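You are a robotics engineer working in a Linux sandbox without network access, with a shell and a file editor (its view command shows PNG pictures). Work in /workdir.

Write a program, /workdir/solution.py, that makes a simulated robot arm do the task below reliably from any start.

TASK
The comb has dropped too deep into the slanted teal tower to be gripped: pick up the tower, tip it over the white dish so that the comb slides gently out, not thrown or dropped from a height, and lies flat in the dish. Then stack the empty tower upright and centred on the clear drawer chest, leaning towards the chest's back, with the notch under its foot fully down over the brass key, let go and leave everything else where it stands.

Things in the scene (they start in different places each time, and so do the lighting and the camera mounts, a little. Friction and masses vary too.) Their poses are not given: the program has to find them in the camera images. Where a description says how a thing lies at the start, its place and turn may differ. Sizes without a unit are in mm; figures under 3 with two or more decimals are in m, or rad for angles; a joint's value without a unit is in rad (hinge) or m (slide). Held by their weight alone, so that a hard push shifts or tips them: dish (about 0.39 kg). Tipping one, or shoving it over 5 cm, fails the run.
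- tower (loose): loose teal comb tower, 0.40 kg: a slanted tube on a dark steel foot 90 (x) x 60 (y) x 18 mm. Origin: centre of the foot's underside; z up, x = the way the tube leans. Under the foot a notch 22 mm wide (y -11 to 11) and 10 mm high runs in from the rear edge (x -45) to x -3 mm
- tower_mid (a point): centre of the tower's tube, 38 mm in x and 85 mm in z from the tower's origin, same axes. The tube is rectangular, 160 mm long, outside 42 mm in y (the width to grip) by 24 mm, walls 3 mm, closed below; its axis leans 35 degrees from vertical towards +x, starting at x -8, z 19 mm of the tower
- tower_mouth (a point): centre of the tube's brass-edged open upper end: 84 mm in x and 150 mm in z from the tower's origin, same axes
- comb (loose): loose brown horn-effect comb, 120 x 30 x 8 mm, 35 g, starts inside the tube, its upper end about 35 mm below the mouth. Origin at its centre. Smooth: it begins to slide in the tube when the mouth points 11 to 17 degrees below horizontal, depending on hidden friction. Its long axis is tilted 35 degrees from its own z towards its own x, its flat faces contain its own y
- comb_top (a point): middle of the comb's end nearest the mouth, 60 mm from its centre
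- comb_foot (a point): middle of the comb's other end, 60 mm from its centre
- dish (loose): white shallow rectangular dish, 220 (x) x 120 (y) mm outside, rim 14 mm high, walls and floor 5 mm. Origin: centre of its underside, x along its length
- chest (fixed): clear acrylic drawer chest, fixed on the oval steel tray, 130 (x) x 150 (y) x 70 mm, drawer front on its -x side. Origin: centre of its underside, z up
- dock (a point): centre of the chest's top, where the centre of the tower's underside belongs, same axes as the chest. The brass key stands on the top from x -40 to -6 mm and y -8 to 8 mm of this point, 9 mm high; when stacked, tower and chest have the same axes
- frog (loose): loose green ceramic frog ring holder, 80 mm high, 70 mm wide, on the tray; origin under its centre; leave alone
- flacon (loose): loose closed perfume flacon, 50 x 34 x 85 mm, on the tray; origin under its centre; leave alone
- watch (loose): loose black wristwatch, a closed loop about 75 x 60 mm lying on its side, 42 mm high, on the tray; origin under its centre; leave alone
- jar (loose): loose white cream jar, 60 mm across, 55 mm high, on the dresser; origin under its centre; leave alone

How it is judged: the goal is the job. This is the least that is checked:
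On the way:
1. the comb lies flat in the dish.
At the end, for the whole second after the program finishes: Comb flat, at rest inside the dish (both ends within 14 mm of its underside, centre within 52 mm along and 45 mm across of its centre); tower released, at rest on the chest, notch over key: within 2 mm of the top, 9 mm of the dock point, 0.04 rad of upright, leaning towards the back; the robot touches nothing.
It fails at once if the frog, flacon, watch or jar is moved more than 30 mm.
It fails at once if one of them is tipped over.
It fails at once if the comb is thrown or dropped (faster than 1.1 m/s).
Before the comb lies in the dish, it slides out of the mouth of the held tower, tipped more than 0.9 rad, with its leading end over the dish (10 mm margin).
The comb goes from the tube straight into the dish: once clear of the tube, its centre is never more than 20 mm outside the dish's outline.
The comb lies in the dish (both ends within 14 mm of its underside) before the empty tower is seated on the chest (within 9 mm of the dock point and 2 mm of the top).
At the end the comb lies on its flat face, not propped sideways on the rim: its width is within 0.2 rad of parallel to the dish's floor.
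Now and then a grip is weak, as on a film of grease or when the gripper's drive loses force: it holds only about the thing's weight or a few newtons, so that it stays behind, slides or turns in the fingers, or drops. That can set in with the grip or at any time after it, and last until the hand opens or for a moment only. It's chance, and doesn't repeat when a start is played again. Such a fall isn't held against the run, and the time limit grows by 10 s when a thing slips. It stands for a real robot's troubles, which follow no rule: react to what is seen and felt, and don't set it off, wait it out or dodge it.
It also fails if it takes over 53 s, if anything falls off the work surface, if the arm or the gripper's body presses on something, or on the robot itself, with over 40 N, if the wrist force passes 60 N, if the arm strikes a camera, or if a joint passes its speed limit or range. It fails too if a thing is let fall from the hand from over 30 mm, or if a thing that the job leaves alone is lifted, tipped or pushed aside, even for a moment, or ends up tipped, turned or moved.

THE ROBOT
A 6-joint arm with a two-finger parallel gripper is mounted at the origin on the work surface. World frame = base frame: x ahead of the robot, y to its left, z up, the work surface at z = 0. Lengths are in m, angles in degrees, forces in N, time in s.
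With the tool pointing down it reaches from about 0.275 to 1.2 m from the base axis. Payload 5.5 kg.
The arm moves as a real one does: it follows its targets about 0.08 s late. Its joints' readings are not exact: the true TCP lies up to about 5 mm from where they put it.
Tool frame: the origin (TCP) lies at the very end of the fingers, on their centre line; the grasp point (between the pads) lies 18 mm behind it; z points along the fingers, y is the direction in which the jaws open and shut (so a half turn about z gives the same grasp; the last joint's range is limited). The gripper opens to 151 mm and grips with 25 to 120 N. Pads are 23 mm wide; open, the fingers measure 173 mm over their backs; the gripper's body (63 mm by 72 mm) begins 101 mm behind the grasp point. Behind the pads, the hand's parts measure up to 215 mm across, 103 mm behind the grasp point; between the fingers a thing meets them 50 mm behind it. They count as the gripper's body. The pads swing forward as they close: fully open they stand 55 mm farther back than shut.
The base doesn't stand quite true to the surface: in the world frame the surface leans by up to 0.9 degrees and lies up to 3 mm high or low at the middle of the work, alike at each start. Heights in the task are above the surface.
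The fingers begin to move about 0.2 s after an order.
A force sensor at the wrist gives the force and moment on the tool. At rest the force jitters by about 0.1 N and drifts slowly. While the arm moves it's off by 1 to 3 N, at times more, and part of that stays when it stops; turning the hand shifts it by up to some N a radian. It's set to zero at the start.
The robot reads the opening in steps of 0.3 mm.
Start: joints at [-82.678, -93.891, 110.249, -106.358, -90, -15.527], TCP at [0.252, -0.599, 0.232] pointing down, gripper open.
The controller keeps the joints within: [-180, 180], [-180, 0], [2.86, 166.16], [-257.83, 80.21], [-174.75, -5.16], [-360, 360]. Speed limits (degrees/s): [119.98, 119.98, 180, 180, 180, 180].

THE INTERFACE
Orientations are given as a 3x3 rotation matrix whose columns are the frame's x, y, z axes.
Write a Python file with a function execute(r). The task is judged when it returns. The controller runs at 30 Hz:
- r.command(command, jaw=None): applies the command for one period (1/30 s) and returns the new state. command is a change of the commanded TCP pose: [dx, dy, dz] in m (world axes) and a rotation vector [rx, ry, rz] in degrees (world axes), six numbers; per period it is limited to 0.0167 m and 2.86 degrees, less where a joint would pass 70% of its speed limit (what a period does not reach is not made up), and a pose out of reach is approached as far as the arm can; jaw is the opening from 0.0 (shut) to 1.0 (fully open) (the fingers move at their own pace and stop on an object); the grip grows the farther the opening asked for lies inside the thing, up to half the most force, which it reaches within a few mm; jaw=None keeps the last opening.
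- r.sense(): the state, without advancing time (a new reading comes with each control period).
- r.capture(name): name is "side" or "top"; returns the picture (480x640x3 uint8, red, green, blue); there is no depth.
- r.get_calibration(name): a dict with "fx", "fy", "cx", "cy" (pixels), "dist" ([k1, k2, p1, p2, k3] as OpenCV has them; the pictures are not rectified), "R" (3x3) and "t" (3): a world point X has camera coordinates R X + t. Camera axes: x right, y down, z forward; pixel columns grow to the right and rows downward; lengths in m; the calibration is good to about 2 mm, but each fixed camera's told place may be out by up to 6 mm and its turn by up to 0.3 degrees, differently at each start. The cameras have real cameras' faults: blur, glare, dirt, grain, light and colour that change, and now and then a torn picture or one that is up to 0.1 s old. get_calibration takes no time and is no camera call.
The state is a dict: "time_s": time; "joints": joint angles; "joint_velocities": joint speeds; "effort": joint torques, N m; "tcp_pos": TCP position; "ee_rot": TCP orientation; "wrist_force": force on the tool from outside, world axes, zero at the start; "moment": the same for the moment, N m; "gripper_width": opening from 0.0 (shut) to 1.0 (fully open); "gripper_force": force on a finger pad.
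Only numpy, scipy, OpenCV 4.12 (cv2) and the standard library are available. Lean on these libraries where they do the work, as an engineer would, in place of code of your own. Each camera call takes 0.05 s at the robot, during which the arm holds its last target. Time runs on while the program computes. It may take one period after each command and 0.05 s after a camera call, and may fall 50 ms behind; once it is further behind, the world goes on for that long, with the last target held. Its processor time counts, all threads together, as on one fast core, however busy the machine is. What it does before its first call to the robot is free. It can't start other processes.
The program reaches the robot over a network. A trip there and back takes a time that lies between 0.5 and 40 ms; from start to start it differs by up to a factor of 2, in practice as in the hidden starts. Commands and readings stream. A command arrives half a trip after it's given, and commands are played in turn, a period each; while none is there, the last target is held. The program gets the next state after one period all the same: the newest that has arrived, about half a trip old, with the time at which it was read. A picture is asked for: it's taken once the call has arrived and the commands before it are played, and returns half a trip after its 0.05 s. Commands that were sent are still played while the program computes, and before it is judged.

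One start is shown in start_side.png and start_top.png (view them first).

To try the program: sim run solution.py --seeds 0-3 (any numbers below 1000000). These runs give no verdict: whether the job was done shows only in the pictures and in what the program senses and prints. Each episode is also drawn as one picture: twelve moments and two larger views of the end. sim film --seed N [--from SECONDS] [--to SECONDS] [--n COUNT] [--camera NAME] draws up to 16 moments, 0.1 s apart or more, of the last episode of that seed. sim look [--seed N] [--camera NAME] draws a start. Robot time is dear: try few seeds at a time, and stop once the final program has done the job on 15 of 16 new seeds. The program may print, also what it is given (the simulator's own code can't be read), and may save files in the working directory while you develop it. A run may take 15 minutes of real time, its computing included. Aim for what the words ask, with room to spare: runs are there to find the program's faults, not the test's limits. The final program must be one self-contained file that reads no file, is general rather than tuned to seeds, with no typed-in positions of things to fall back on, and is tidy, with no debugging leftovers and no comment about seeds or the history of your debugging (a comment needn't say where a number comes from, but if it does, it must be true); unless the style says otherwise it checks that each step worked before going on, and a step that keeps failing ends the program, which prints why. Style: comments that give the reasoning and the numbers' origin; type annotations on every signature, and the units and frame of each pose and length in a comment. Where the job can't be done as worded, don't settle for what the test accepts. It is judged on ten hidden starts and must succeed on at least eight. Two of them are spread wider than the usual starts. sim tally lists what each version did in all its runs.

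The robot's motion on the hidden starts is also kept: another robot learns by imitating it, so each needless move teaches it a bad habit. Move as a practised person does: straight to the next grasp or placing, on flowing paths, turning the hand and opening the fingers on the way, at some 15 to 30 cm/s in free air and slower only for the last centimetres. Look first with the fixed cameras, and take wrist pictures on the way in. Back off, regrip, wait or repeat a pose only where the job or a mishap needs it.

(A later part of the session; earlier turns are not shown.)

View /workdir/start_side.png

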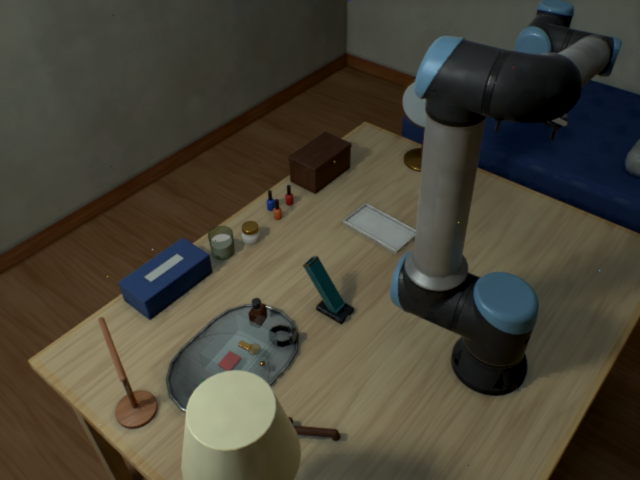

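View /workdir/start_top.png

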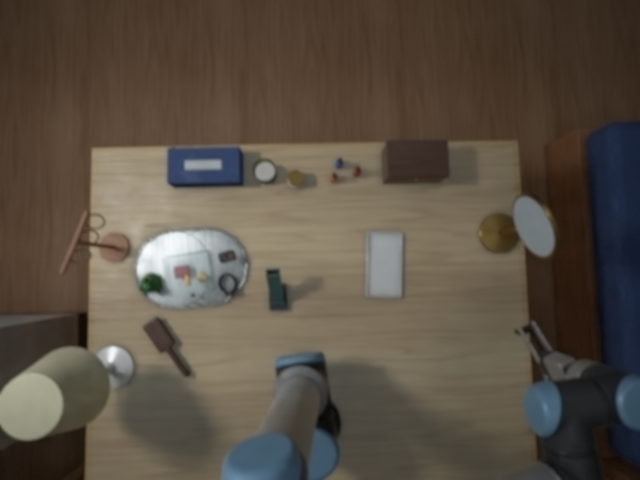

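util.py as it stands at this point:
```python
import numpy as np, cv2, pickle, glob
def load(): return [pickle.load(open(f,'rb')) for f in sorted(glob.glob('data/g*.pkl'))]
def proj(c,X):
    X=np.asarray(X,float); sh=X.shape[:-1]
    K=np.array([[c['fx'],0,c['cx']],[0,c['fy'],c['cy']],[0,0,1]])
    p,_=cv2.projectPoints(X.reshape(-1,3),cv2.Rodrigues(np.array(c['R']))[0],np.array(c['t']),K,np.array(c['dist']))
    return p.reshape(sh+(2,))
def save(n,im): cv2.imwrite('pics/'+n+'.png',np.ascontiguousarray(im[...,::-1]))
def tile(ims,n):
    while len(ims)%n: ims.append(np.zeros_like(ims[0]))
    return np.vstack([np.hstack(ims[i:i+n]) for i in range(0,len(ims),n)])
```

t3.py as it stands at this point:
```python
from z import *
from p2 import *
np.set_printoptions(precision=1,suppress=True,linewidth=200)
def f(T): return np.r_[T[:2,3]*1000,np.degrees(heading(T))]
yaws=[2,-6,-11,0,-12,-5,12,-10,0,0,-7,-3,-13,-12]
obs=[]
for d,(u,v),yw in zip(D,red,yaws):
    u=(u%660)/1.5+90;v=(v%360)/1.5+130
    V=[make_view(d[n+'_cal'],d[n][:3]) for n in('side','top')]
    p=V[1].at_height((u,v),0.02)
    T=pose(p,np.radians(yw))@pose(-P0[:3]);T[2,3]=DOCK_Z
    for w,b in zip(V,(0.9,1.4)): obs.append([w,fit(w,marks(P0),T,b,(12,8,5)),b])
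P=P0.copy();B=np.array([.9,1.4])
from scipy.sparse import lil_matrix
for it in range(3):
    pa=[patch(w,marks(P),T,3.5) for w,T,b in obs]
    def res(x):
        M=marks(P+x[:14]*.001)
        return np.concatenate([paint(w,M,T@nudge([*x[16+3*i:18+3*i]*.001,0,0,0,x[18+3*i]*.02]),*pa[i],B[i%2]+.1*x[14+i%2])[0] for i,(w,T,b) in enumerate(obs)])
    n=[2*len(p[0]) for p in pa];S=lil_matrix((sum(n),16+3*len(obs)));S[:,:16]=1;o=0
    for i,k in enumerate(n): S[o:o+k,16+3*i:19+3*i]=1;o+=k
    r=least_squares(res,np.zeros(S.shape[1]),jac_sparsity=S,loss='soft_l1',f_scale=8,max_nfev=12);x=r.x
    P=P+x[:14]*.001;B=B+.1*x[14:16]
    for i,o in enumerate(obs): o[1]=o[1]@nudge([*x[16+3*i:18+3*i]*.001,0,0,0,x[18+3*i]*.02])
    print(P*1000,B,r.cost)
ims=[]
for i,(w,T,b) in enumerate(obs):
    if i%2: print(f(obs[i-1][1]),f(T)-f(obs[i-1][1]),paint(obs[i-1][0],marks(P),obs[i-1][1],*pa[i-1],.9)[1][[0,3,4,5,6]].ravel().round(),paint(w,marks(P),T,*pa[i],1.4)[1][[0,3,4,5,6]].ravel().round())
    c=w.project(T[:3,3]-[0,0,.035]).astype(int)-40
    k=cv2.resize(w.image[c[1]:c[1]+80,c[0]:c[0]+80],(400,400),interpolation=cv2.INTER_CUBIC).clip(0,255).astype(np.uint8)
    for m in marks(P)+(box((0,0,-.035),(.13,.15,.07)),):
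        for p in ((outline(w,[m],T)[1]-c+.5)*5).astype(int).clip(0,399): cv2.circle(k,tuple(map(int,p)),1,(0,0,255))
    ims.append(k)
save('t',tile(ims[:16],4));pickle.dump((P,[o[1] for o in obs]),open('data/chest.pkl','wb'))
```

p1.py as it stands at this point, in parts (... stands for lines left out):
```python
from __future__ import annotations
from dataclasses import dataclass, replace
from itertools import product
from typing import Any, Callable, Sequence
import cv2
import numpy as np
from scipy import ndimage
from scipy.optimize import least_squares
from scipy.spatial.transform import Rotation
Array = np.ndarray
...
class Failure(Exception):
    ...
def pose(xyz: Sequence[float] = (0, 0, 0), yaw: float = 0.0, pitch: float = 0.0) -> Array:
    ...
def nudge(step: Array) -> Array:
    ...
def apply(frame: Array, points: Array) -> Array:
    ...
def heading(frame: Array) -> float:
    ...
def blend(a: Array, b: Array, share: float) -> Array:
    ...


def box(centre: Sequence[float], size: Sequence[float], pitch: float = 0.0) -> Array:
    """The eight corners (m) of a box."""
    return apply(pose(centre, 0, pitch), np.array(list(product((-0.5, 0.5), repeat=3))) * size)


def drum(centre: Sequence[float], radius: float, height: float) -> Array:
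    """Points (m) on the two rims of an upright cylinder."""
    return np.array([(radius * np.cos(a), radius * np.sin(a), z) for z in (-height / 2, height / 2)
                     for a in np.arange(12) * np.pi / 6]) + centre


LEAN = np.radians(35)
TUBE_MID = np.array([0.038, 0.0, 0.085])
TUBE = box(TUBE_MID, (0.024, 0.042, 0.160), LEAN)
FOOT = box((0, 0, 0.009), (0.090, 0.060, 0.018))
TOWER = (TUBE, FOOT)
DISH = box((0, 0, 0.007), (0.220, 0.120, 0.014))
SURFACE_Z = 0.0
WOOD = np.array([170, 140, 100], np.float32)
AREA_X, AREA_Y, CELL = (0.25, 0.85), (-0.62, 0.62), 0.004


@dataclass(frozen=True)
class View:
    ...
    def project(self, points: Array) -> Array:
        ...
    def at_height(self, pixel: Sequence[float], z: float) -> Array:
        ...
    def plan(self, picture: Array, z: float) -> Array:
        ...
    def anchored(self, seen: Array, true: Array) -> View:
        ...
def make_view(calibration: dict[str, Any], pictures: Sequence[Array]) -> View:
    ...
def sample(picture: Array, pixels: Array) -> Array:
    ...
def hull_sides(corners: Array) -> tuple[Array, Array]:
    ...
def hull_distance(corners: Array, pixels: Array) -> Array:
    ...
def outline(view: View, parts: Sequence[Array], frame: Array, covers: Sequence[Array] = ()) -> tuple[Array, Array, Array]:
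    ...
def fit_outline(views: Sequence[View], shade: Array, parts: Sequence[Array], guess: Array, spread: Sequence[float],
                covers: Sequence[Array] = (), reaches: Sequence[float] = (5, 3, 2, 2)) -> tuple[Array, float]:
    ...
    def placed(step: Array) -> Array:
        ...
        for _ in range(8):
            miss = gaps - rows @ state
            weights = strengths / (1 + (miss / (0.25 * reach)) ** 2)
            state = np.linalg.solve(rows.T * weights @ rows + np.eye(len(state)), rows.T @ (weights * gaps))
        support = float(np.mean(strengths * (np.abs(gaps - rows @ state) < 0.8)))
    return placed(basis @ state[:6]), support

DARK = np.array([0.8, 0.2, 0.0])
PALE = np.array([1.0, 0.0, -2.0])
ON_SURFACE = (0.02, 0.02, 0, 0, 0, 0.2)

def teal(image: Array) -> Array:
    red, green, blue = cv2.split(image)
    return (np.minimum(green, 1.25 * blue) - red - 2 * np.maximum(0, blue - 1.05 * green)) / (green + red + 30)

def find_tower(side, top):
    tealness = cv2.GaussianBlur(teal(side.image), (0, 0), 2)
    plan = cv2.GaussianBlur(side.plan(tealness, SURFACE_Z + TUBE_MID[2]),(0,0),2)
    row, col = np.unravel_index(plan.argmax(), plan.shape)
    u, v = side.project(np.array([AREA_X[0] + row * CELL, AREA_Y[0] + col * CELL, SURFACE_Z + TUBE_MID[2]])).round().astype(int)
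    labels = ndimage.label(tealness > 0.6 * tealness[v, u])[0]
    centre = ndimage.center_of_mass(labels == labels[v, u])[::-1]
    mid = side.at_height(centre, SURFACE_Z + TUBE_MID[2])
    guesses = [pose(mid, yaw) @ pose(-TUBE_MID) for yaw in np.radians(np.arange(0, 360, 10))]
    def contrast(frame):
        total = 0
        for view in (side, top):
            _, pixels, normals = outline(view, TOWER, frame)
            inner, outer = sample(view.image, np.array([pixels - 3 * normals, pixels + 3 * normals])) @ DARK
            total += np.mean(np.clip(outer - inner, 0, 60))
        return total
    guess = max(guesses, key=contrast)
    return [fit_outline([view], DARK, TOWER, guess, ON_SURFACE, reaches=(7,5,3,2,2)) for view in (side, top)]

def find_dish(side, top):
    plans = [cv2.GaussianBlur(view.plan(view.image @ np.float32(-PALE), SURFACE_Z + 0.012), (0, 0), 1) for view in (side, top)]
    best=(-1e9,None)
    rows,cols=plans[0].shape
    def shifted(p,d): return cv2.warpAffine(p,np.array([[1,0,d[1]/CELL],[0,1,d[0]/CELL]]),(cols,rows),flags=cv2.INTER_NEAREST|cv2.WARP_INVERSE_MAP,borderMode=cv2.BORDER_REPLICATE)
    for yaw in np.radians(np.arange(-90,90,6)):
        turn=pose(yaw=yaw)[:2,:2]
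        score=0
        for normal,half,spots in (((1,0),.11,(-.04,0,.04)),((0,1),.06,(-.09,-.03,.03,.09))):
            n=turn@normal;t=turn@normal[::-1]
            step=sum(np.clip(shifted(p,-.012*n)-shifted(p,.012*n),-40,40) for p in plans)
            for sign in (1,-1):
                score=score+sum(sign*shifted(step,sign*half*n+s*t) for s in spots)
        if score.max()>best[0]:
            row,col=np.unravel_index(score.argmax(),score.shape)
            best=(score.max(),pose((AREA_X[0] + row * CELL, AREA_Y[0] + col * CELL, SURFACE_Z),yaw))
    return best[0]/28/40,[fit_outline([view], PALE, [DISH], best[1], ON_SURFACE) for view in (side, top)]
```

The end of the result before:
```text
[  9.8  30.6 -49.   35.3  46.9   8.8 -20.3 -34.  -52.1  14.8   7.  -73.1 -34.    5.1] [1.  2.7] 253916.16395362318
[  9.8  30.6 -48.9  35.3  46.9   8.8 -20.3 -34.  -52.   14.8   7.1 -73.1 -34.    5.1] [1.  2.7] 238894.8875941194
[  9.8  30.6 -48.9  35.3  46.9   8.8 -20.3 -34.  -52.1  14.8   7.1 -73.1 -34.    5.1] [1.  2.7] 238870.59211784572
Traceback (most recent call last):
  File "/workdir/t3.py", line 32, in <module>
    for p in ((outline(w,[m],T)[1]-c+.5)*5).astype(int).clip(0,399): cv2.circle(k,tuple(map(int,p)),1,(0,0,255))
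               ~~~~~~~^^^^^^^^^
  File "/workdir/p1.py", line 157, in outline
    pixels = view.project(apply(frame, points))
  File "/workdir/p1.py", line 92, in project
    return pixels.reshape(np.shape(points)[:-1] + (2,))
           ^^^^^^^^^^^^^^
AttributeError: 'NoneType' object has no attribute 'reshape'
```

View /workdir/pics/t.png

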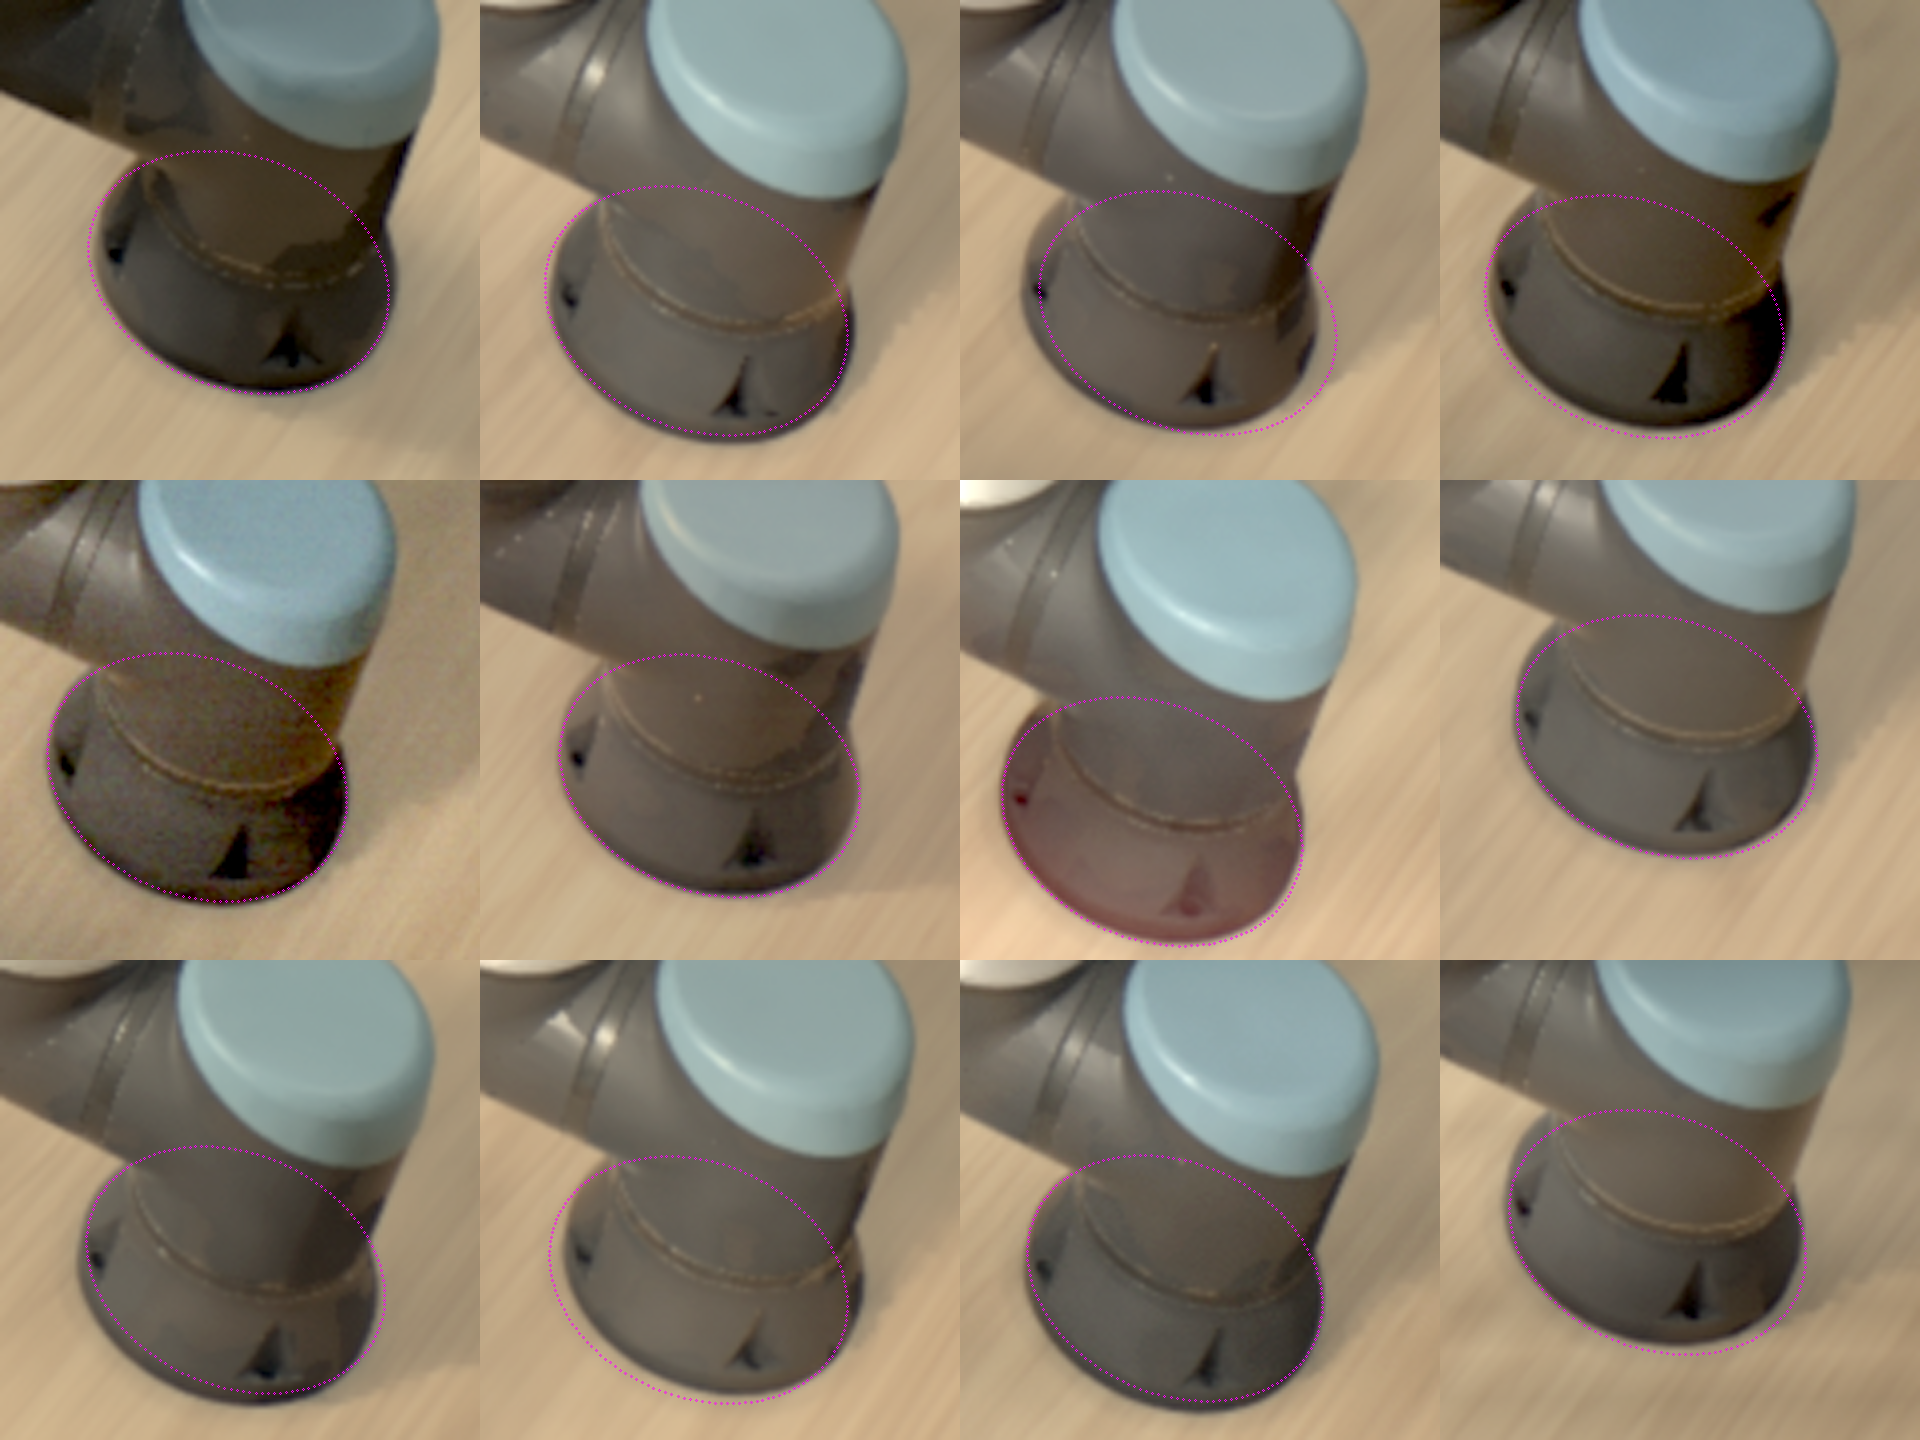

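```bash
cd /workdir; python3 - <<'E'
s=open('t3.py').read()
s=s.replace("for p in ((outline(w,[m],T)[1]-c+.5)*5).astype(int).clip(0,399): cv2.circle(k,tuple(map(int,p)),1,(0,0,255))","cv2.polylines(k,[cv2.convexHull(((w.project(apply(T,m))-c+.5)*5).astype(np.int32))],True,(0,0,255))")
s=s.replace("obs=[]","obs=[];P0=np.array([9.8,30.6,-48.9,35.3,46.9,8.8,-20.3,-34,-52.1,14.8,7.1,-73.1,-34,5.1])/1000").replace("(0.9,1.4)","(1,2.)")
open('t3.py','w').write(s)
E
OMP_NUM_THREADS=1 python3 t3.py
```

View /workdir/pics/t.png

```text
[  9.8  30.6 -48.9  35.3  46.9   8.8 -20.3 -34.  -52.   14.8   7.1 -73.1 -34.    5.1] [1.  2.7] 238900.09629600332
[  9.8  30.6 -48.9  35.3  46.9   8.8 -20.3 -34.  -52.1  14.8   7.1 -73.1 -34.    5.1] [1.  2.7] 238841.29301267752
[  9.8  30.6 -48.9  35.3  46.9   8.8 -20.3 -34.  -52.1  14.8   7.1 -73.1 -34.    5.1] [1.  2.7] 238856.10940844996
[ 590.1 -168.2    0. ] [3.5 7.1 1.7] [-6. 16. 88. 11. 19. 31. 46. 56. 36. 43.] [ 8. 21. 66. 14. 21. 34.  4. 12. 26. 35.]
[563.7 373.9  -5. ] [16.6 -1.6 -1. ] [-2. 24. 97. 18. 28. 50. 55. 84. 37. 58.] [ 8. 31. 61. 20. 19. 42. 14. 27. 37. 61.]
[611.9 343.8 -11.1] [-2.1 -4.8 -0.5] [ 0. 20. 83. 13. 35. 48. 61. 85. 46. 55.] [ 8. 23. 52. 14. 28. 45. 17. 24. 46. 59.]
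[ 560.7 -361.     0.5] [-1.2  1.7 -0.5] [-4. 12. 76.  9. 18. 33. 47. 62. 27. 41.] [ 6. 16. 46. 10. 15. 30. 13. 17. 21. 38.]
[607.5 367.5 -11.2] [ 4.5 -6.8 -1.4] [ -1.  17. 100.  16.  26.  44.  68.  95.  32.  43.] [11. 26. 60. 19. 28. 50. 22. 19. 43. 59.]
[ 591.7 -322.3   -6.1] [-1.1 -6.3 -0.4] [ 7. 18. 79. 14. 32. 42. 50. 67. 33. 52.] [12. 20. 59. 14. 27. 44. 16. 18. 31. 47.]
[ 522.7 -191.2   10.9] [-3.2 -3.3  0.2] [-4. 14. 83.  9. 12. 30. 51. 90. 23. 38.] [14. 27. 68. 17. 30. 54. 17. 15. 33. 54.]
[ 557.6 -282.   -10.9] [ -2.5 -10.    0.4] [-3. 15. 82. 11. 18. 33. 42. 57. 27. 36.] [ 4. 21. 62. 14. 19. 44. 12. 25. 23. 47.]
[ 526.6 -198.6   -2.1] [ 13.1 -22.   -0.6] [-4. 23. 67. 16. 21. 43. 44. 61. 35. 57.] [ 6. 26. 47. 17. 19. 42. 10. 21. 23. 45.]
[558.6 370.    0.9] [ 6.   6.8 -1.6] [ 1. 24. 98. 18. 24. 41. 53. 70. 37. 50.] [ 7. 26. 64. 17. 22. 44. 12. 16. 35. 50.]
[577.9 316.2  -7.1] [  6.3 -10.   -0.9] [-2. 18. 73. 14. 20. 34. 40. 52. 31. 40.] [ 8. 24. 62. 15. 29. 52. 18. 21. 39. 60.]
[497.3 395.5  -8.4] [-13.6  -0.8  -4. ] [-2. 29. 70. 26. 24. 50. 43. 75. 33. 59.] [21. 30. 35. 25. 24. 37. 25. 29. 29. 37.]
[ 583.2 -325.9  -14. ] [-5.  -4.3  0.4] [-3. 22. 74. 15. 35. 47. 67. 71. 52. 66.] [10. 27. 60. 16. 30. 45. 22. 34. 35. 48.]
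[ 571.2 -238.9  -13.2] [13.1 -3.7  0.3] [-7. 18. 89. 11. 22. 41. 50. 71. 35. 52.] [ 9. 26. 64. 17. 22. 40. 15. 30. 29. 47.]
```

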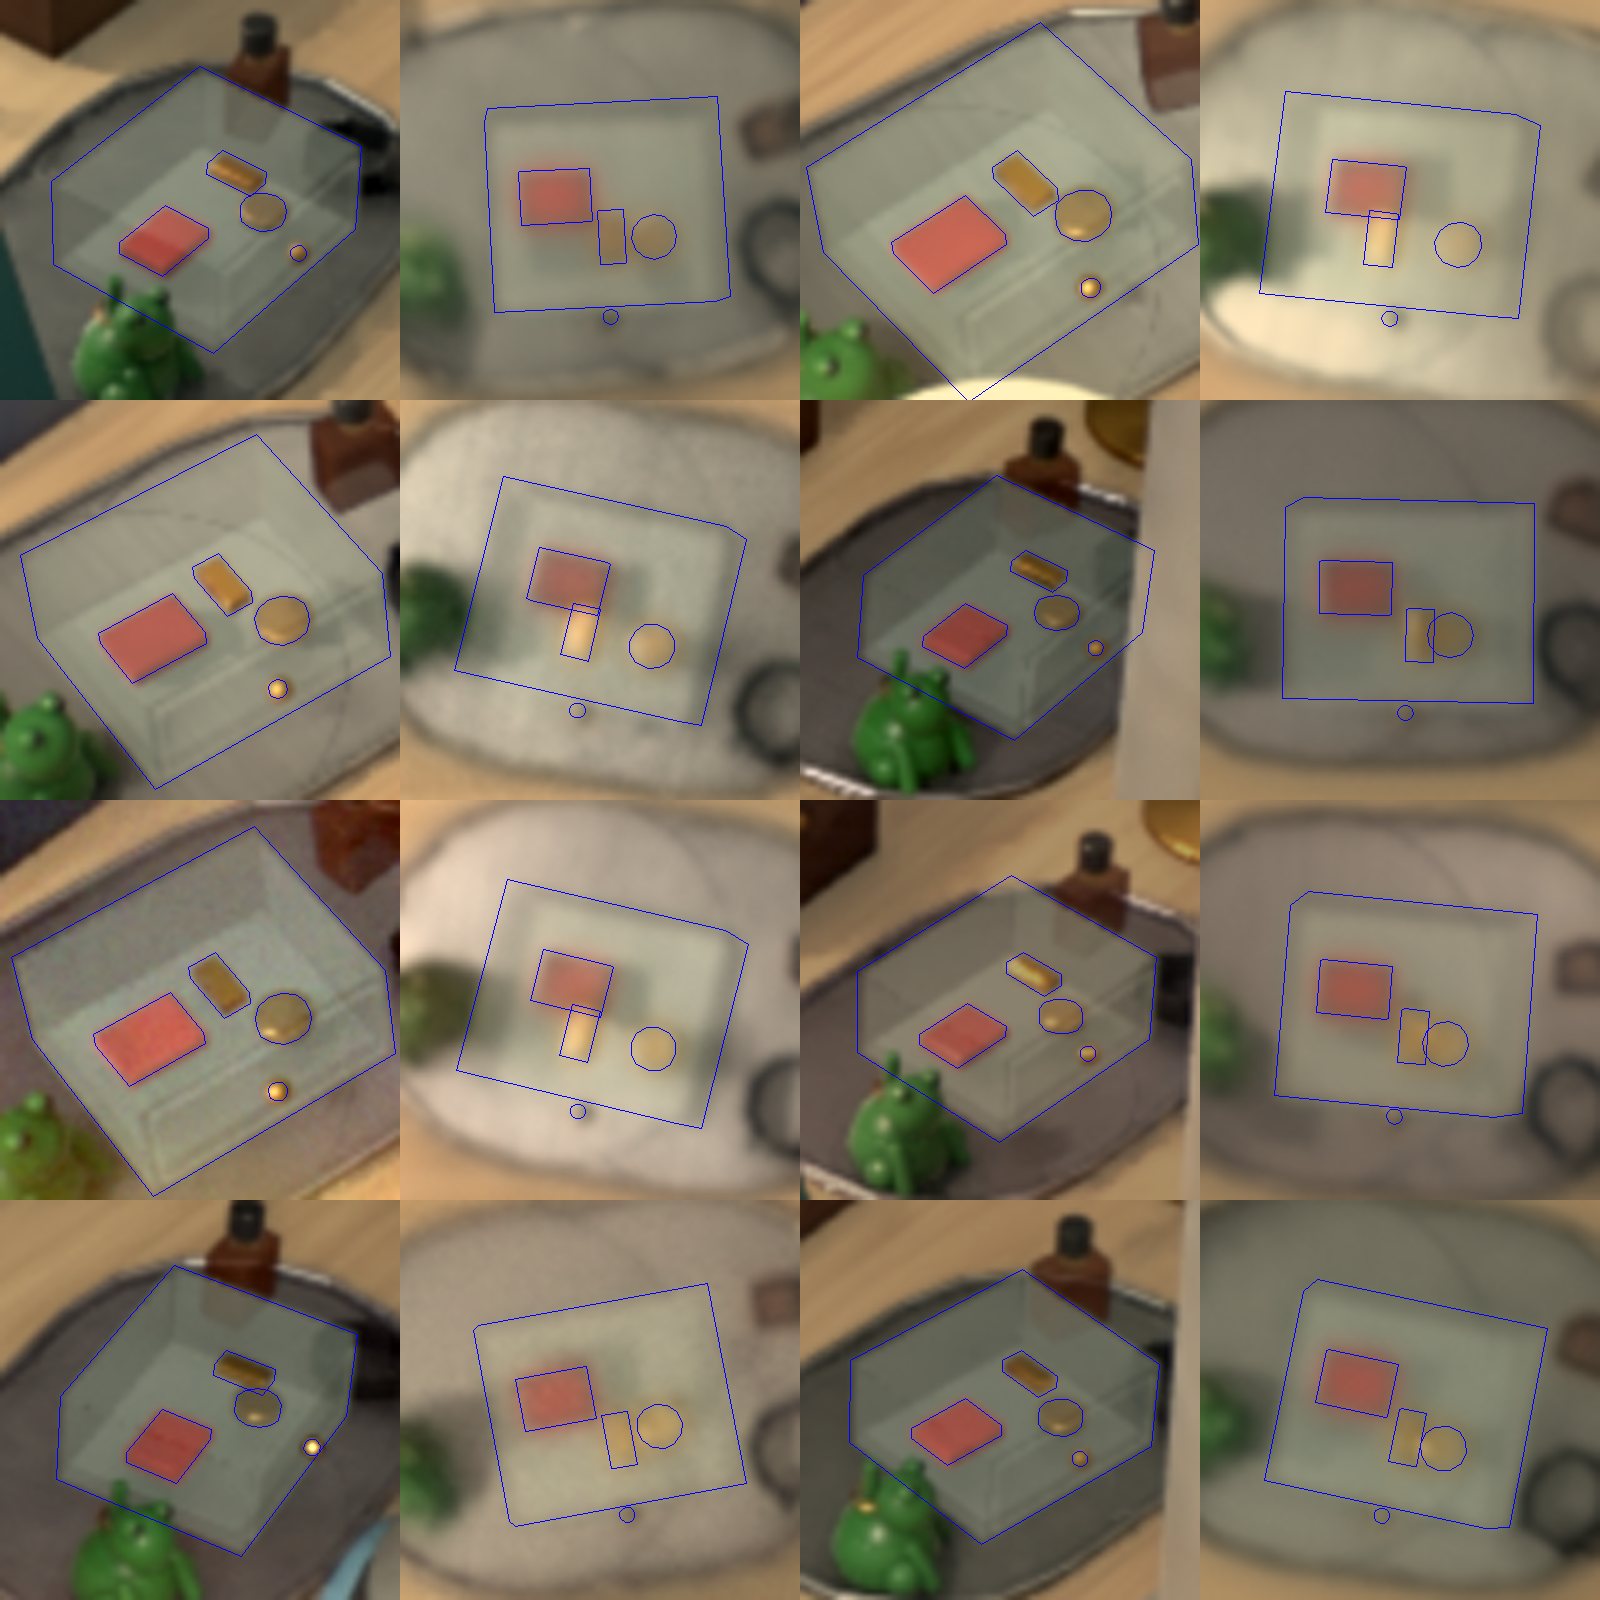

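```bash
cd /workdir; python3 - <<'E'
s=open('p1.py').read()
s=s[:s.index('DARK = np')]
s=s.replace("def drum(centre: Sequence[float], radius: float, height: float) -> Array:","def drum(centre: Sequence[float], radius: float, height: float, sides: int = 12) -> Array:").replace("np.arange(12) * np.pi / 6","np.arange(sides) * 2 * np.pi / sides")
s=s.replace("SURFACE_Z = 0.0","SURFACE_Z = -0.004")
s+='''
DARK = np.array([0.8, 0.2, 0.0])
PALE = np.array([1.0, 0.0, -2.0])
ON_SURFACE = (0.02, 0.02, 0, 0, 0, 0.2)
DOCK_HEIGHT = 0.074
KEY = box((-0.023, 0, 0.0045), (0.034, 0.016, 0.009))
RED_BOX = box((0.0098, 0.0306, -0.0489), (0.0353, 0.0469, 0.0088))
GOLD_DISC = drum((-0.0203, -0.034, -0.0521), 0.0148, 0.0071)
KNOB = drum((-0.0731, 0, -0.034), 0.0045, 0.006)
MARKS = (RED_BOX, GOLD_DISC, KNOB, KEY)
FLANGE = drum((0, 0, 0.007), 0.095, 0.014, 32)
COLUMN = drum((0, 0, 0.17), 0.09, 0.2)


def cell(row, col, z):
    return np.array([AREA_X[0] + row * CELL, AREA_Y[0] + col * CELL, z])

def teal(image: Array) -> Array:
    red, green, blue = cv2.split(image)
    return (np.minimum(green, 1.25 * blue) - red - 2 * np.maximum(0, blue - 1.05 * green)) / (green + red + 30)

def find_tower(side, top):
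    tealness = cv2.GaussianBlur(teal(side.image), (0, 0), 2)
    z = SURFACE_Z + TUBE_MID[2]
    plan = cv2.GaussianBlur(side.plan(tealness, z),(0,0),2)
    u, v = side.project(cell(*np.unravel_index(plan.argmax(), plan.shape), z)).round().astype(int)
    labels = ndimage.label(tealness > 0.6 * tealness[v, u])[0]
    mid = side.at_height(ndimage.center_of_mass(labels == labels[v, u])[::-1], z)
    guesses = [pose(mid, yaw) @ pose(-TUBE_MID) for yaw in np.radians(np.arange(0, 360, 10))]
    def contrast(frame):
        total = 0
        for view in (side, top):
            _, pixels, normals = outline(view, TOWER, frame)
            inner, outer = sample(view.image, np.array([pixels - 3 * normals, pixels + 3 * normals])) @ DARK
            total += np.mean(np.clip(outer - inner, 0, 60))
        return total
    guess = max(guesses, key=contrast)
    a = fit_outline([side], DARK, TOWER, guess, ON_SURFACE, reaches=(7,5,3,2,2))
    return a, fit_outline([top], DARK, TOWER, a[0], ON_SURFACE, reaches=(7,5,3,2,2))

def find_dish(side, top):
    plans = [cv2.GaussianBlur(view.plan(view.image @ np.float32(-PALE), SURFACE_Z + 0.012), (0, 0), 1) for view in (side, top)]
    best=(-1e9,None)
    rows,cols=plans[0].shape
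    def shifted(p,d): return cv2.warpAffine(p,np.array([[1,0,d[1]/CELL],[0,1,d[0]/CELL]]),(cols,rows),flags=cv2.INTER_NEAREST|cv2.WARP_INVERSE_MAP,borderMode=cv2.BORDER_REPLICATE)
    for yaw in np.radians(np.arange(-90,90,6)):
        turn=pose(yaw=yaw)[:2,:2]
        score=0
        for normal,half,spots in (((1,0),.11,(-.04,0,.04)),((0,1),.06,(-.09,-.03,.03,.09))):
            n=turn@normal;t=turn@normal[::-1]
            step=sum(np.clip(shifted(p,-.012*n)-shifted(p,.012*n),-40,40) for p in plans)
            for sign in (1,-1):
                score=score+sum(sign*shifted(step,sign*half*n+s*t) for s in spots)
        if score.max()>best[0]:
            best=(score.max(),pose(cell(*np.unravel_index(score.argmax(),score.shape),SURFACE_Z),yaw))
    return [fit_outline([view], PALE, [DISH], best[1], ON_SURFACE) for view in (side, top)]

def chroma(image):
    return image @ np.float32([[1, 0], [-1, 1], [0, -1]])

def fit_marks(view, guess, blur):
    for margin in (7, 3.5):
        shapes=[view.project(apply(guess,p)) for p in MARKS]
        corners=np.vstack(shapes)
        lo=np.clip(corners.min(0)-margin,0,(630,470)).astype(int);hi=np.clip(corners.max(0)+margin+1,lo+2,(640,480)).astype(int)
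        pixels=np.mgrid[lo[0]:hi[0],lo[1]:hi[1]].reshape(2,-1).T
        pixels=pixels[np.min([hull_distance(s,pixels) for s in shapes],0)<margin]
        colours=chroma(view.image[pixels[:,1],pixels[:,0]])
        ground=np.vstack([np.ones(len(pixels)),(pixels-pixels.mean(0)).T/20])
        def placed(s): return guess@nudge([s[0]*.003,s[1]*.003,0,0,0,s[2]*.05])
        def paint(s):
            layers=ground;frame=placed(s)
            for part in MARKS:
                cover=0.5-0.5*np.tanh(0.85*hull_distance(view.project(apply(frame,part)),pixels)/max(blur,margin/3.5))
                layers=np.vstack([layers*(1-cover),cover])
            coef=np.linalg.solve(layers@layers.T+1e-3*np.eye(len(layers)),layers@colours)
            return (colours-layers.T@coef).ravel(),coef
        s=least_squares(lambda s:paint(s)[0],np.zeros(3),loss='soft_l1',f_scale=8,max_nfev=8,xtol=1e-2,ftol=1e-4).x
        miss,coef=paint(s);guess=placed(s)
    return guess, 1-np.var(miss)/np.mean(np.var(colours,axis=0))

def find_chest(side, top):
    red=RED_BOX.mean(0);z=SURFACE_Z+DOCK_HEIGHT+red[2]
    tints=[cv2.GaussianBlur(chroma(v.image),(0,0),1) for v in (side,top)]
    plan=sum(v.plan(t[...,0]-t[...,1],z) for v,t in zip((side,top),tints))
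    plan=cv2.GaussianBlur(plan,(0,0),3)-cv2.GaussianBlur(plan,(0,0),10)
    peaks=np.argwhere(plan==ndimage.maximum_filter(plan,15))
    peaks=peaks[np.argsort(-plan[tuple(peaks.T)])[:4]]
    guesses=[pose(cell(*p,z),yaw)@pose(-red) for p in peaks for yaw in np.radians(np.arange(0,360,6))]
    inside=[m.mean(0) for m in (RED_BOX,RED_BOX,GOLD_DISC,KEY)]
    clear=[(0.045,-0.045,-0.05),(0.05,0.0,-0.05),(-0.04,0.05,-0.05),(0.01,-0.04,-0.05)]
    points=np.array([apply(g,inside+clear) for g in guesses])
    warmth=sum(sample(t,v.project(points))@(1,0.5) for v,t in zip((side,top),tints))
    guess=guesses[np.argmax(warmth[:,:4].sum(1)-warmth[:,4:].sum(1))]
    return [fit_marks(side,guess,1.0),fit_marks(top,guess,2.7)]

def survey(side, top):
    base, support = fit_outline([side], DARK, [FLANGE], np.eye(4), (0.02, 0.02, 0, 0, 0, 0), [COLUMN], (8, 5, 3, 2))
    side = side.anchored(base, np.eye(4))
    return side, (base, support), find_tower(side, top), find_dish(side, top), find_chest(side, top)
'''
open('v.py','w').write(s)
E
cat > t4.py <<'E'
from util import *
from v import *
import time
np.set_printoptions(precision=1,suppress=True,linewidth=250)
def f(T): return np.r_[T[:2,3]*1000,np.degrees(heading(T))]
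A=[]
for d in load():
    t0=time.time();V=[make_view(d[n+'_cal'],d[n][:3]) for n in('side','top')]
    s,b,*O=survey(*V)
    print(f(b[0])[:2],'%.2f'%b[1],*[f"|{f(a[0][0])} {f(a[1][0])-f(a[0][0])} {a[0][1]:.2f} {a[1][1]:.2f}" for a in O],'%.2f'%(time.time()-t0))
    A.append(np.r_[f(b[0]),*[f(a[1][0])-f(a[0][0]) for a in O]])
print(np.mean(A,0),np.std(A,0))
E
OMP_NUM_THREADS=1 python3 t4.py
```

```text
[-3.  -0.4] 1.00 |[539.7  63.5 -20. ] [-4.3 10.4 -0.1] 0.80 0.81 |[587.  262.1  13.1] [-8.9 17.1 -0.3] 1.00 0.79 |[ 595.8 -171.4    0.1] [-1.9 10.   1.6] 0.97 0.97 0.57
[-5.4  5.6] 1.00 |[455.9  38.  -21.2] [ 8.3  1.4 -0.2] 0.95 0.95 |[ 519.5 -279.3    9.1] [ 8.1 -1.6 -0.2] 0.81 0.90 |[571.8 366.6  -5. ] [ 8.7  7.  -1.1] 0.98 0.93 0.56
[11.1  7.9] 1.00 |[499.2  53.8  16.3] [5.4 1.8 0.5] 0.97 0.99 |[ 546.1 -332.3  -18. ] [5.4 1.  0.2] 0.76 0.96 |[603.6 334.  -11. ] [ 6.5  6.  -0.6] 0.97 0.94 0.51
[ 1.1 -5.2] 1.00 |[546.2  25.5  26.7] [-3.8 -3.5  0. ] 1.00 0.96 |[575.8 325.9 -13.6] [-4.4 -6.9  0.1] 0.75 0.72 |[ 562.4 -360.1    0.5] [-2.8 -0.1 -0.5] 0.97 0.96 0.46
[-1.1  5.3] 1.00 |[538.8 -66.3  10.6] [-2.3 -2.8 -0.3] 0.97 1.00 |[ 587.3 -346.5  -12.6] [-9.9 -1.8 -0.6] 0.79 0.91 |[611.3 360.4 -11.1] [ 1.1  1.4 -1.6] 0.96 0.92 0.49
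[1.3 2.4] 0.99 |[538.9 -42.6 -15.6] [-2.3  1.2  0.5] 0.95 0.99 |[558.3 163.4 -18.2] [-7.8  6.1 -0.4] 0.79 0.85 |[ 593.1 -328.7   -6.1] [-2.2 -0.7 -0.5] 0.96 0.96 0.48
[2.2 0.5] 1.00 |[579.   90.   24.7] [-5.6 -0.4  1.1] 0.97 1.00 |[598.2 275.6 -10.6] [-9.9  5.2 -0. ] 0.94 0.81 |[ 826.5 -119.9   37.8] [-3.9 -8.7  4.7] 0.62 0.67 0.55
[2.8 2.2] 1.00 |[585.4  -2.5  -6.1] [-1.5 -3.4  0.2] 0.97 1.00 |[630.8 312.9  13.2] [-4.1  0.7 -0.1] 0.99 0.81 |[ 557.5 -288.   -10.7] [-2.1 -4.6  0.1] 0.98 0.96 0.50
[-0.1 14.7] 1.00 |[495.8  65.8 -12.9] [11.4  0.6  0.1] 0.97 1.00 |[537.6 332.9  17.1] [ 8.   8.3 -0.8] 0.89 0.74 |[ 529.1 -216.9   -2. ] [10.7 -4.1 -0.7] 0.96 0.95 0.49
[-3.7 -9.4] 1.00 |[544.9 126.2 -22.4] [-0.1 -1.6 -0.1] 0.95 1.00 |[ 604.6 -271.1   -4.9] [-1.9 -0.6 -0.4] 0.83 0.93 |[564.9 377.6   1. ] [-0.1  0.3 -1.7] 0.98 0.94 0.44
[-2.7 10.7] 1.00 |[567.  -53.6  -2.7] [ 1.9 -0.9 -0.3] 0.97 1.00 |[ 599.8 -293.9   13.5] [-0.3 -2.2 -0.3] 0.93 0.87 |[583.2 303.5  -7. ] [ 1.1  3.7 -1. ] 0.97 0.95 0.47
[ 6.2 -1.1] 1.00 |[436.4 -15.7  -1.7] [-9.2 -1.9  0.4] 0.96 0.95 |[ 640.3 -280.7  -14.7] [-8.7 -1.6 -0.1] 0.82 0.79 |[ 826.6 -112.9   34.8] [ 1.9 -8.7 -1.4] 0.54 0.62 0.64
[4.  2.5] 0.99 |[436.6 -58.   16.3] [-0.7  2.7 -0.8] 0.96 0.92 |[649.7 297.3 -15.1] [-13.3   1.5   0.1] 0.79 0.75 |[ 581.9 -332.4  -13.9] [-3.4  1.5  0.3] 0.94 0.95 0.49
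[-5.   0.1] 1.00 |[460.4  35.6  15.7] [ 3.4  0.9 -0.2] 0.96 0.87 |[532.3 307.6 -19.8] [-0.8  9.2 -0.5] 0.79 0.88 |[ 579.  -242.7  -13.1] [ 5.5 -0.3  0.1] 0.97 0.96 0.47
[ 0.6  2.6  0.   0.1  0.3  0.1 -3.4  2.5 -0.2  1.4  0.2 -0.2] [4.4 5.9 0.  5.4 3.4 0.5 6.7 5.9 0.3 4.6 5.3 1.6]
```

```bash
cd /workdir; python3 - <<'E'
s=open('v.py').read()
a=s.index("    guess=guesses[np.argmax(warmth");b=s.index("def survey")
s=s[:a]+'''    scores=(warmth[:,:4].mean(1)+warmth[:,:4].min(1)-warmth[:,4:].mean(1)-warmth[:,4:].max(1)).reshape(len(peaks),-1)
    for peak in np.argsort(-scores.max(1)):
        guess=guesses[peak*scores.shape[1]+scores[peak].argmax()]
        fits=[fit_marks(side,guess,1.0),fit_marks(top,guess,2.7)]
        if max(f[1] for f in fits)>0.85: return fits
    raise Failure("no chest")

'''+s[b:]
open('v.py','w').write(s)
E
OMP_NUM_THREADS=1 python3 t4.py | cut -d'|' -f4
cat > m.py <<'E'

PERIOD = 1 / 30
OPENING = 0.151
GRIP = np.array([0.016, 0, 0.0535])
HAND_ON_TOWER = pose(GRIP, 0, np.radians(-20)) @ np.diag([1., -1, -1, 1]) @ pose((0, 0, 0.015))
TOWER_IN_HAND = np.linalg.inv(HAND_ON_TOWER)
LIP = apply(pose(TUBE_MID, 0, LEAN), np.array([0.012, 0, 0.080]))
HAND = (box((0, 0, -0.025), (0.026, 0.075, 0.054)), box((0, 0, -0.085), (0.045, 0.125, 0.08)), box((0, 0, -0.25), (0.09, 0.09, 0.26)))

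class Arm:
    def __init__(self, r):
        self.r = r
        self.state = r.sense()
        self.target = self.measured()
        self.jaw = 1.0
    def measured(self):
        out = np.eye(4); out[:3, :3] = self.state["ee_rot"]; out[:3, 3] = self.state["tcp_pos"]; return out
    def step(self, target):
        turn = Rotation.from_matrix(target[:3, :3] @ self.target[:3, :3].T).as_rotvec(degrees=True)
        self.state = self.r.command(np.r_[target[:3, 3] - self.target[:3, 3], turn], self.jaw)
        self.target = target
    def hold(self, seconds):
        forces = []
        for _ in range(round(seconds / PERIOD)):
            self.step(self.target); forces.append(self.state["wrist_force"])
        return np.mean(forces[-4:], axis=0)
    def follow(self, stops, carried=np.eye(4), watch=None):
        """stops: (pose of carried frame, speed, rounding)"""
        frames = [self.target @ carried] + [s[0] for s in stops]
        yaws = np.unwrap([heading(f) for f in frames])
        knots = np.array([np.r_[f[:3, 3], 0.2 * Rotation.from_matrix(frames[0][:3, :3].T @ f[:3, :3]).as_rotvec()] for f in frames])
        legs = np.diff(knots, axis=0); lengths = np.linalg.norm(legs, axis=1) + 1e-9
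        path, limit, start = [], [], knots[0]
        for i, (_, speed, rounding) in enumerate(stops):
            cut = min(rounding, 0.5 * lengths[i], 0.5 * lengths[i + 1]) if i + 1 < len(stops) else 0
            end = knots[i + 1] - legs[i] * cut / lengths[i]
            piece = np.linspace(start, end, 40, endpoint=i + 1 == len(stops))
            path.append(piece); limit += [speed] * 40
            start = end
            if cut:
                start = knots[i + 1] + legs[i + 1] * cut / lengths[i + 1]
                u = np.linspace(0, 1, 20, endpoint=False)[:, None]
                path.append((1 - u) ** 2 * end + 2 * u * (1 - u) * knots[i + 1] + u ** 2 * start)
                limit += list(np.linspace(speed, stops[i + 1][1], 20))
        path, speed = np.vstack(path), np.array(limit, float)
        gaps = np.linalg.norm(np.diff(path, axis=0), axis=1)
        speed[[0, -1]] = 0
        for i in range(len(gaps)): speed[i + 1] = min(speed[i + 1], np.sqrt(speed[i] ** 2 + 2 * 0.8 * gaps[i]))
        for i in reversed(range(len(gaps))): speed[i] = min(speed[i], np.sqrt(speed[i + 1] ** 2 + 2 * 0.8 * gaps[i]))
        times = np.r_[0, np.cumsum(2 * gaps / (speed[1:] + speed[:-1] + 1e-9))]
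        ticks = np.arange(-1, times[-1] / PERIOD + 3) * PERIOD
        track = ndimage.uniform_filter1d(np.array([np.interp(ticks, times, c) for c in path.T]).T, 5, axis=0, mode="nearest")
        to_hand = np.linalg.inv(carried)
        for row in track:
            frame = frames[0] @ nudge(np.r_[0, 0, 0, row[3:] / 0.2]); frame[:3, 3] = row[:3]
            self.step(frame @ to_hand)
            if watch and watch(): return False
        return True

def shifted_pose(frame, dx=0, dy=0, dz=0):
    return pose(pose(yaw=heading(frame))[:3, :3] @ (dx, dy, dz)) @ frame

def execute(r):
    np.set_printoptions(precision=1, suppress=True, linewidth=200)
    def f(T): return np.r_[T[:3,3]*1000, np.degrees(Rotation.from_matrix(T[:3,:3]).as_rotvec())]
    arm = Arm(r)
    cal = {n: r.get_calibration(n) for n in ("side", "top")}
    side, top = (make_view(cal[n], [r.capture(n) for _ in range(3)]) for n in ("side", "top"))
    side, base, tw, di, ch = survey(side, top)
    tower, dish, dock = tw[0][0], di[0][0], ch[0][0]
    print('tower', f(tower), 'dish', f(dish), 'dock', f(dock))
    def look(tag):
        view = replace(make_view(cal["side"], [r.capture("side")]), from_world=side.from_world); r.capture('top')
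        want = arm.target @ TOWER_IN_HAND
        seen, support = fit_outline([view], DARK, TOWER, want, (0.005, 0.005, 0, 0.005, 0.02, 0.01), [apply(arm.target, h) for h in HAND])
        print(tag, round(arm.state['time_s'],2), f(np.linalg.inv(want) @ seen), round(support, 2), 'track', f(np.linalg.inv(arm.target) @ arm.measured()))
        return want, seen
    grasp = tower @ HAND_ON_TOWER
    arm.jaw = 0.072 / OPENING
    arm.follow([(grasp @ pose((0, 0, -0.14)), 0.3, 0.08), (grasp @ pose((0, 0, -0.03)), 0.2, 0), (grasp, 0.1, 0)])
    arm.jaw = 0.0
    arm.hold(0.7)
    look('gripped')
    lip = pose(LIP)
    def pouring(x, z, slope): return dish @ pose((x, 0, z), 0, np.radians(55 + slope))
    arm.follow([(shifted_pose(tower @ lip, dz=0.05), 0.15, 0.04), (pouring(0.005, 0.080, -2), 0.27, 0.04),
                (pouring(0.005, 0.030, 13), 0.12, 0.015), (pouring(0.005, 0.015, 20), 0.09, 0.01), (pouring(0.005, 0.015, 28), 0.09, 0)], TOWER_IN_HAND @ lip)
    arm.hold(0.3)
    look('poured')
    hover = shifted_pose(dock, 0.002, 0, 0.020)
    arm.follow([(pouring(-0.085, 0.018, 28), 0.10, 0.01), (pouring(-0.085, 0.13, 10), 0.25, 0.06),
                (shifted_pose(blend(pouring(-0.085, 0.13, 0), hover @ lip, 1), dz=0.04), 0.3, 0.03), (hover @ lip, 0.12, 0)], TOWER_IN_HAND @ lip)
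    base = arm.hold(0.2)
    want, seen = look('hover')
    held = np.linalg.inv(arm.target) @ pose(seen[:3, 3], heading(want))
    arm.follow([(shifted_pose(dock, 0.002, 0, 0.013), 0.05, 0)], held)
    base = arm.hold(0.15)
    for i in range(100):
        arm.step(pose((0, 0, -0.00025)) @ arm.target)
        if arm.state['wrist_force'][2] - base[2] > 2.5: break
    print('contact', f(np.linalg.inv(dock) @ arm.measured() @ held), arm.state['wrist_force'] - base)
    print(arm.hold(0.3) - base)
    look('seated')
    arm.jaw = 0.075 / OPENING
    arm.hold(0.45)
    arm.follow([(arm.target @ pose((0, 0, -0.10)), 0.2, 0)])
    arm.hold(.2)
    view = replace(make_view(cal["side"], [r.capture("side")]), from_world=side.from_world); r.capture('top')
    seen, support = fit_outline([view], DARK, TOWER, dock, (0.005, 0.005, 0, 0.02, 0.02, 0.03), [apply(arm.target, h) for h in HAND])
    print('end', f(np.linalg.inv(dock) @ seen), support)
E
cat > logwrap.py <<'E'

_execute = execute
def execute(r):
    import pickle, time, traceback
    L = dict(states=[], pics=[], cal={n: r.get_calibration(n) for n in ('side', 'top')})
    class P:
        def command(s, c, jaw=None):
            st = r.command(c, jaw); L['states'].append((np.array(c), jaw, st)); return st
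        def sense(s): return r.sense()
        def get_calibration(s, n): return r.get_calibration(n)
        def capture(s, n):
            im = r.capture(n); L['pics'].append((n, r.sense(), im)); return im
    try: _execute(P())
    except Exception: print(traceback.format_exc())
    name = f"data/r{time.time():.2f}.pkl"; print(name)
    pickle.dump(L, open(name, 'wb'))
E
cat v.py m.py logwrap.py > dev.py; sim run dev.py --seeds 3
```

```text
[ 595.8 -171.4    0.1] [-1.9 10.   1.6] 0.97 0.97 0.56
[571.8 366.6  -5. ] [ 8.7  7.  -1.1] 0.98 0.93 0.50
[603.6 334.  -11. ] [ 6.5  6.  -0.6] 0.97 0.94 0.45
[ 562.4 -360.1    0.5] [-2.8 -0.1 -0.5] 0.97 0.96 0.41
[611.3 360.4 -11.1] [ 1.1  1.4 -1.6] 0.96 0.92 0.44
[ 593.1 -328.7   -6.1] [-2.2 -0.7 -0.5] 0.96 0.96 0.43
[ 523.  -195.3   10.9] [-3.6  0.4  0.1] 0.97 0.96 0.61
[ 557.5 -288.   -10.7] [-2.1 -4.6  0.1] 0.98 0.96 0.45
[ 529.1 -216.9   -2. ] [10.7 -4.1 -0.7] 0.96 0.95 0.45
[564.9 377.6   1. ] [-0.1  0.3 -1.7] 0.98 0.94 0.42
[583.2 303.5  -7. ] [ 1.1  3.7 -1. ] 0.97 0.95 0.45
[493.5 394.9  -8.3] [-9.3  1.2 -4.1] 0.94 0.80 0.73
[ 581.9 -332.4  -13.9] [-3.4  1.5  0.3] 0.94 0.95 0.41
[ 579.  -242.7  -13. ] [ 5.5 -0.3  0.1] 0.97 0.96 0.47
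[ 0.6  2.6  0.   0.1  0.3  0.1 -3.4  2.5 -0.2  0.6  1.5 -0.7] [4.4 5.9 0.  5.4 3.4 0.5 6.7 5.9 0.3 5.3 3.9 1.2]
seed 3: ran (19.52 s, 0.27 s of it while the program computed)
  peaks (forces smoothed over 0.04 s; joint_speed as a share of its limit): {'wrist_N': 8.68, 'joint_speed': 0.37}
  printed:
    tower [546.2  25.5  -4.    0.    0.   26.7] dish [575.8 325.9  -4.    0.    0.  -13.6] dock [ 562.4 -360.1   70.     0.     0.     0.5]
    gripped 5.17 [ 0.8 -3.6 -0.   0.1 -0.3 -0.2] 0.99 track [ 0.5  0.3 -0.3 -0.   0.  -0. ]
    poured 8.73 [ 0.4  3.6  3.  -0.1  0.  -0. ] 0.86 track [ 0.3  0.   0.1 -0.   0.  -0. ]
    hover 13.6 [ 2.4 -4.4  0.   0.1 -1.2 -0.2] 0.89 track [-0.5 -0.3  0.4  0.  -0.   0. ]
    contact [ 1.8  0.3  0.4  0.   0.  -0. ] [0.1 0.1 4. ]
    [-0.3  0.7  7.1]
    seated 16.32 [ 3.4 -5.8 -0.   0.1 -0.9 -0.2] 0.95 track [ 0.1 -0.  -0.1  0.   0.   0. ]
    end [ 2.  -0.6  0.   0.5  0.  -0.6] 0.9294126033782959
    data/r1799217303.55.pkl
seed 3 drawn, picture: /workdir/pics/film_17_3.png
1 run
```

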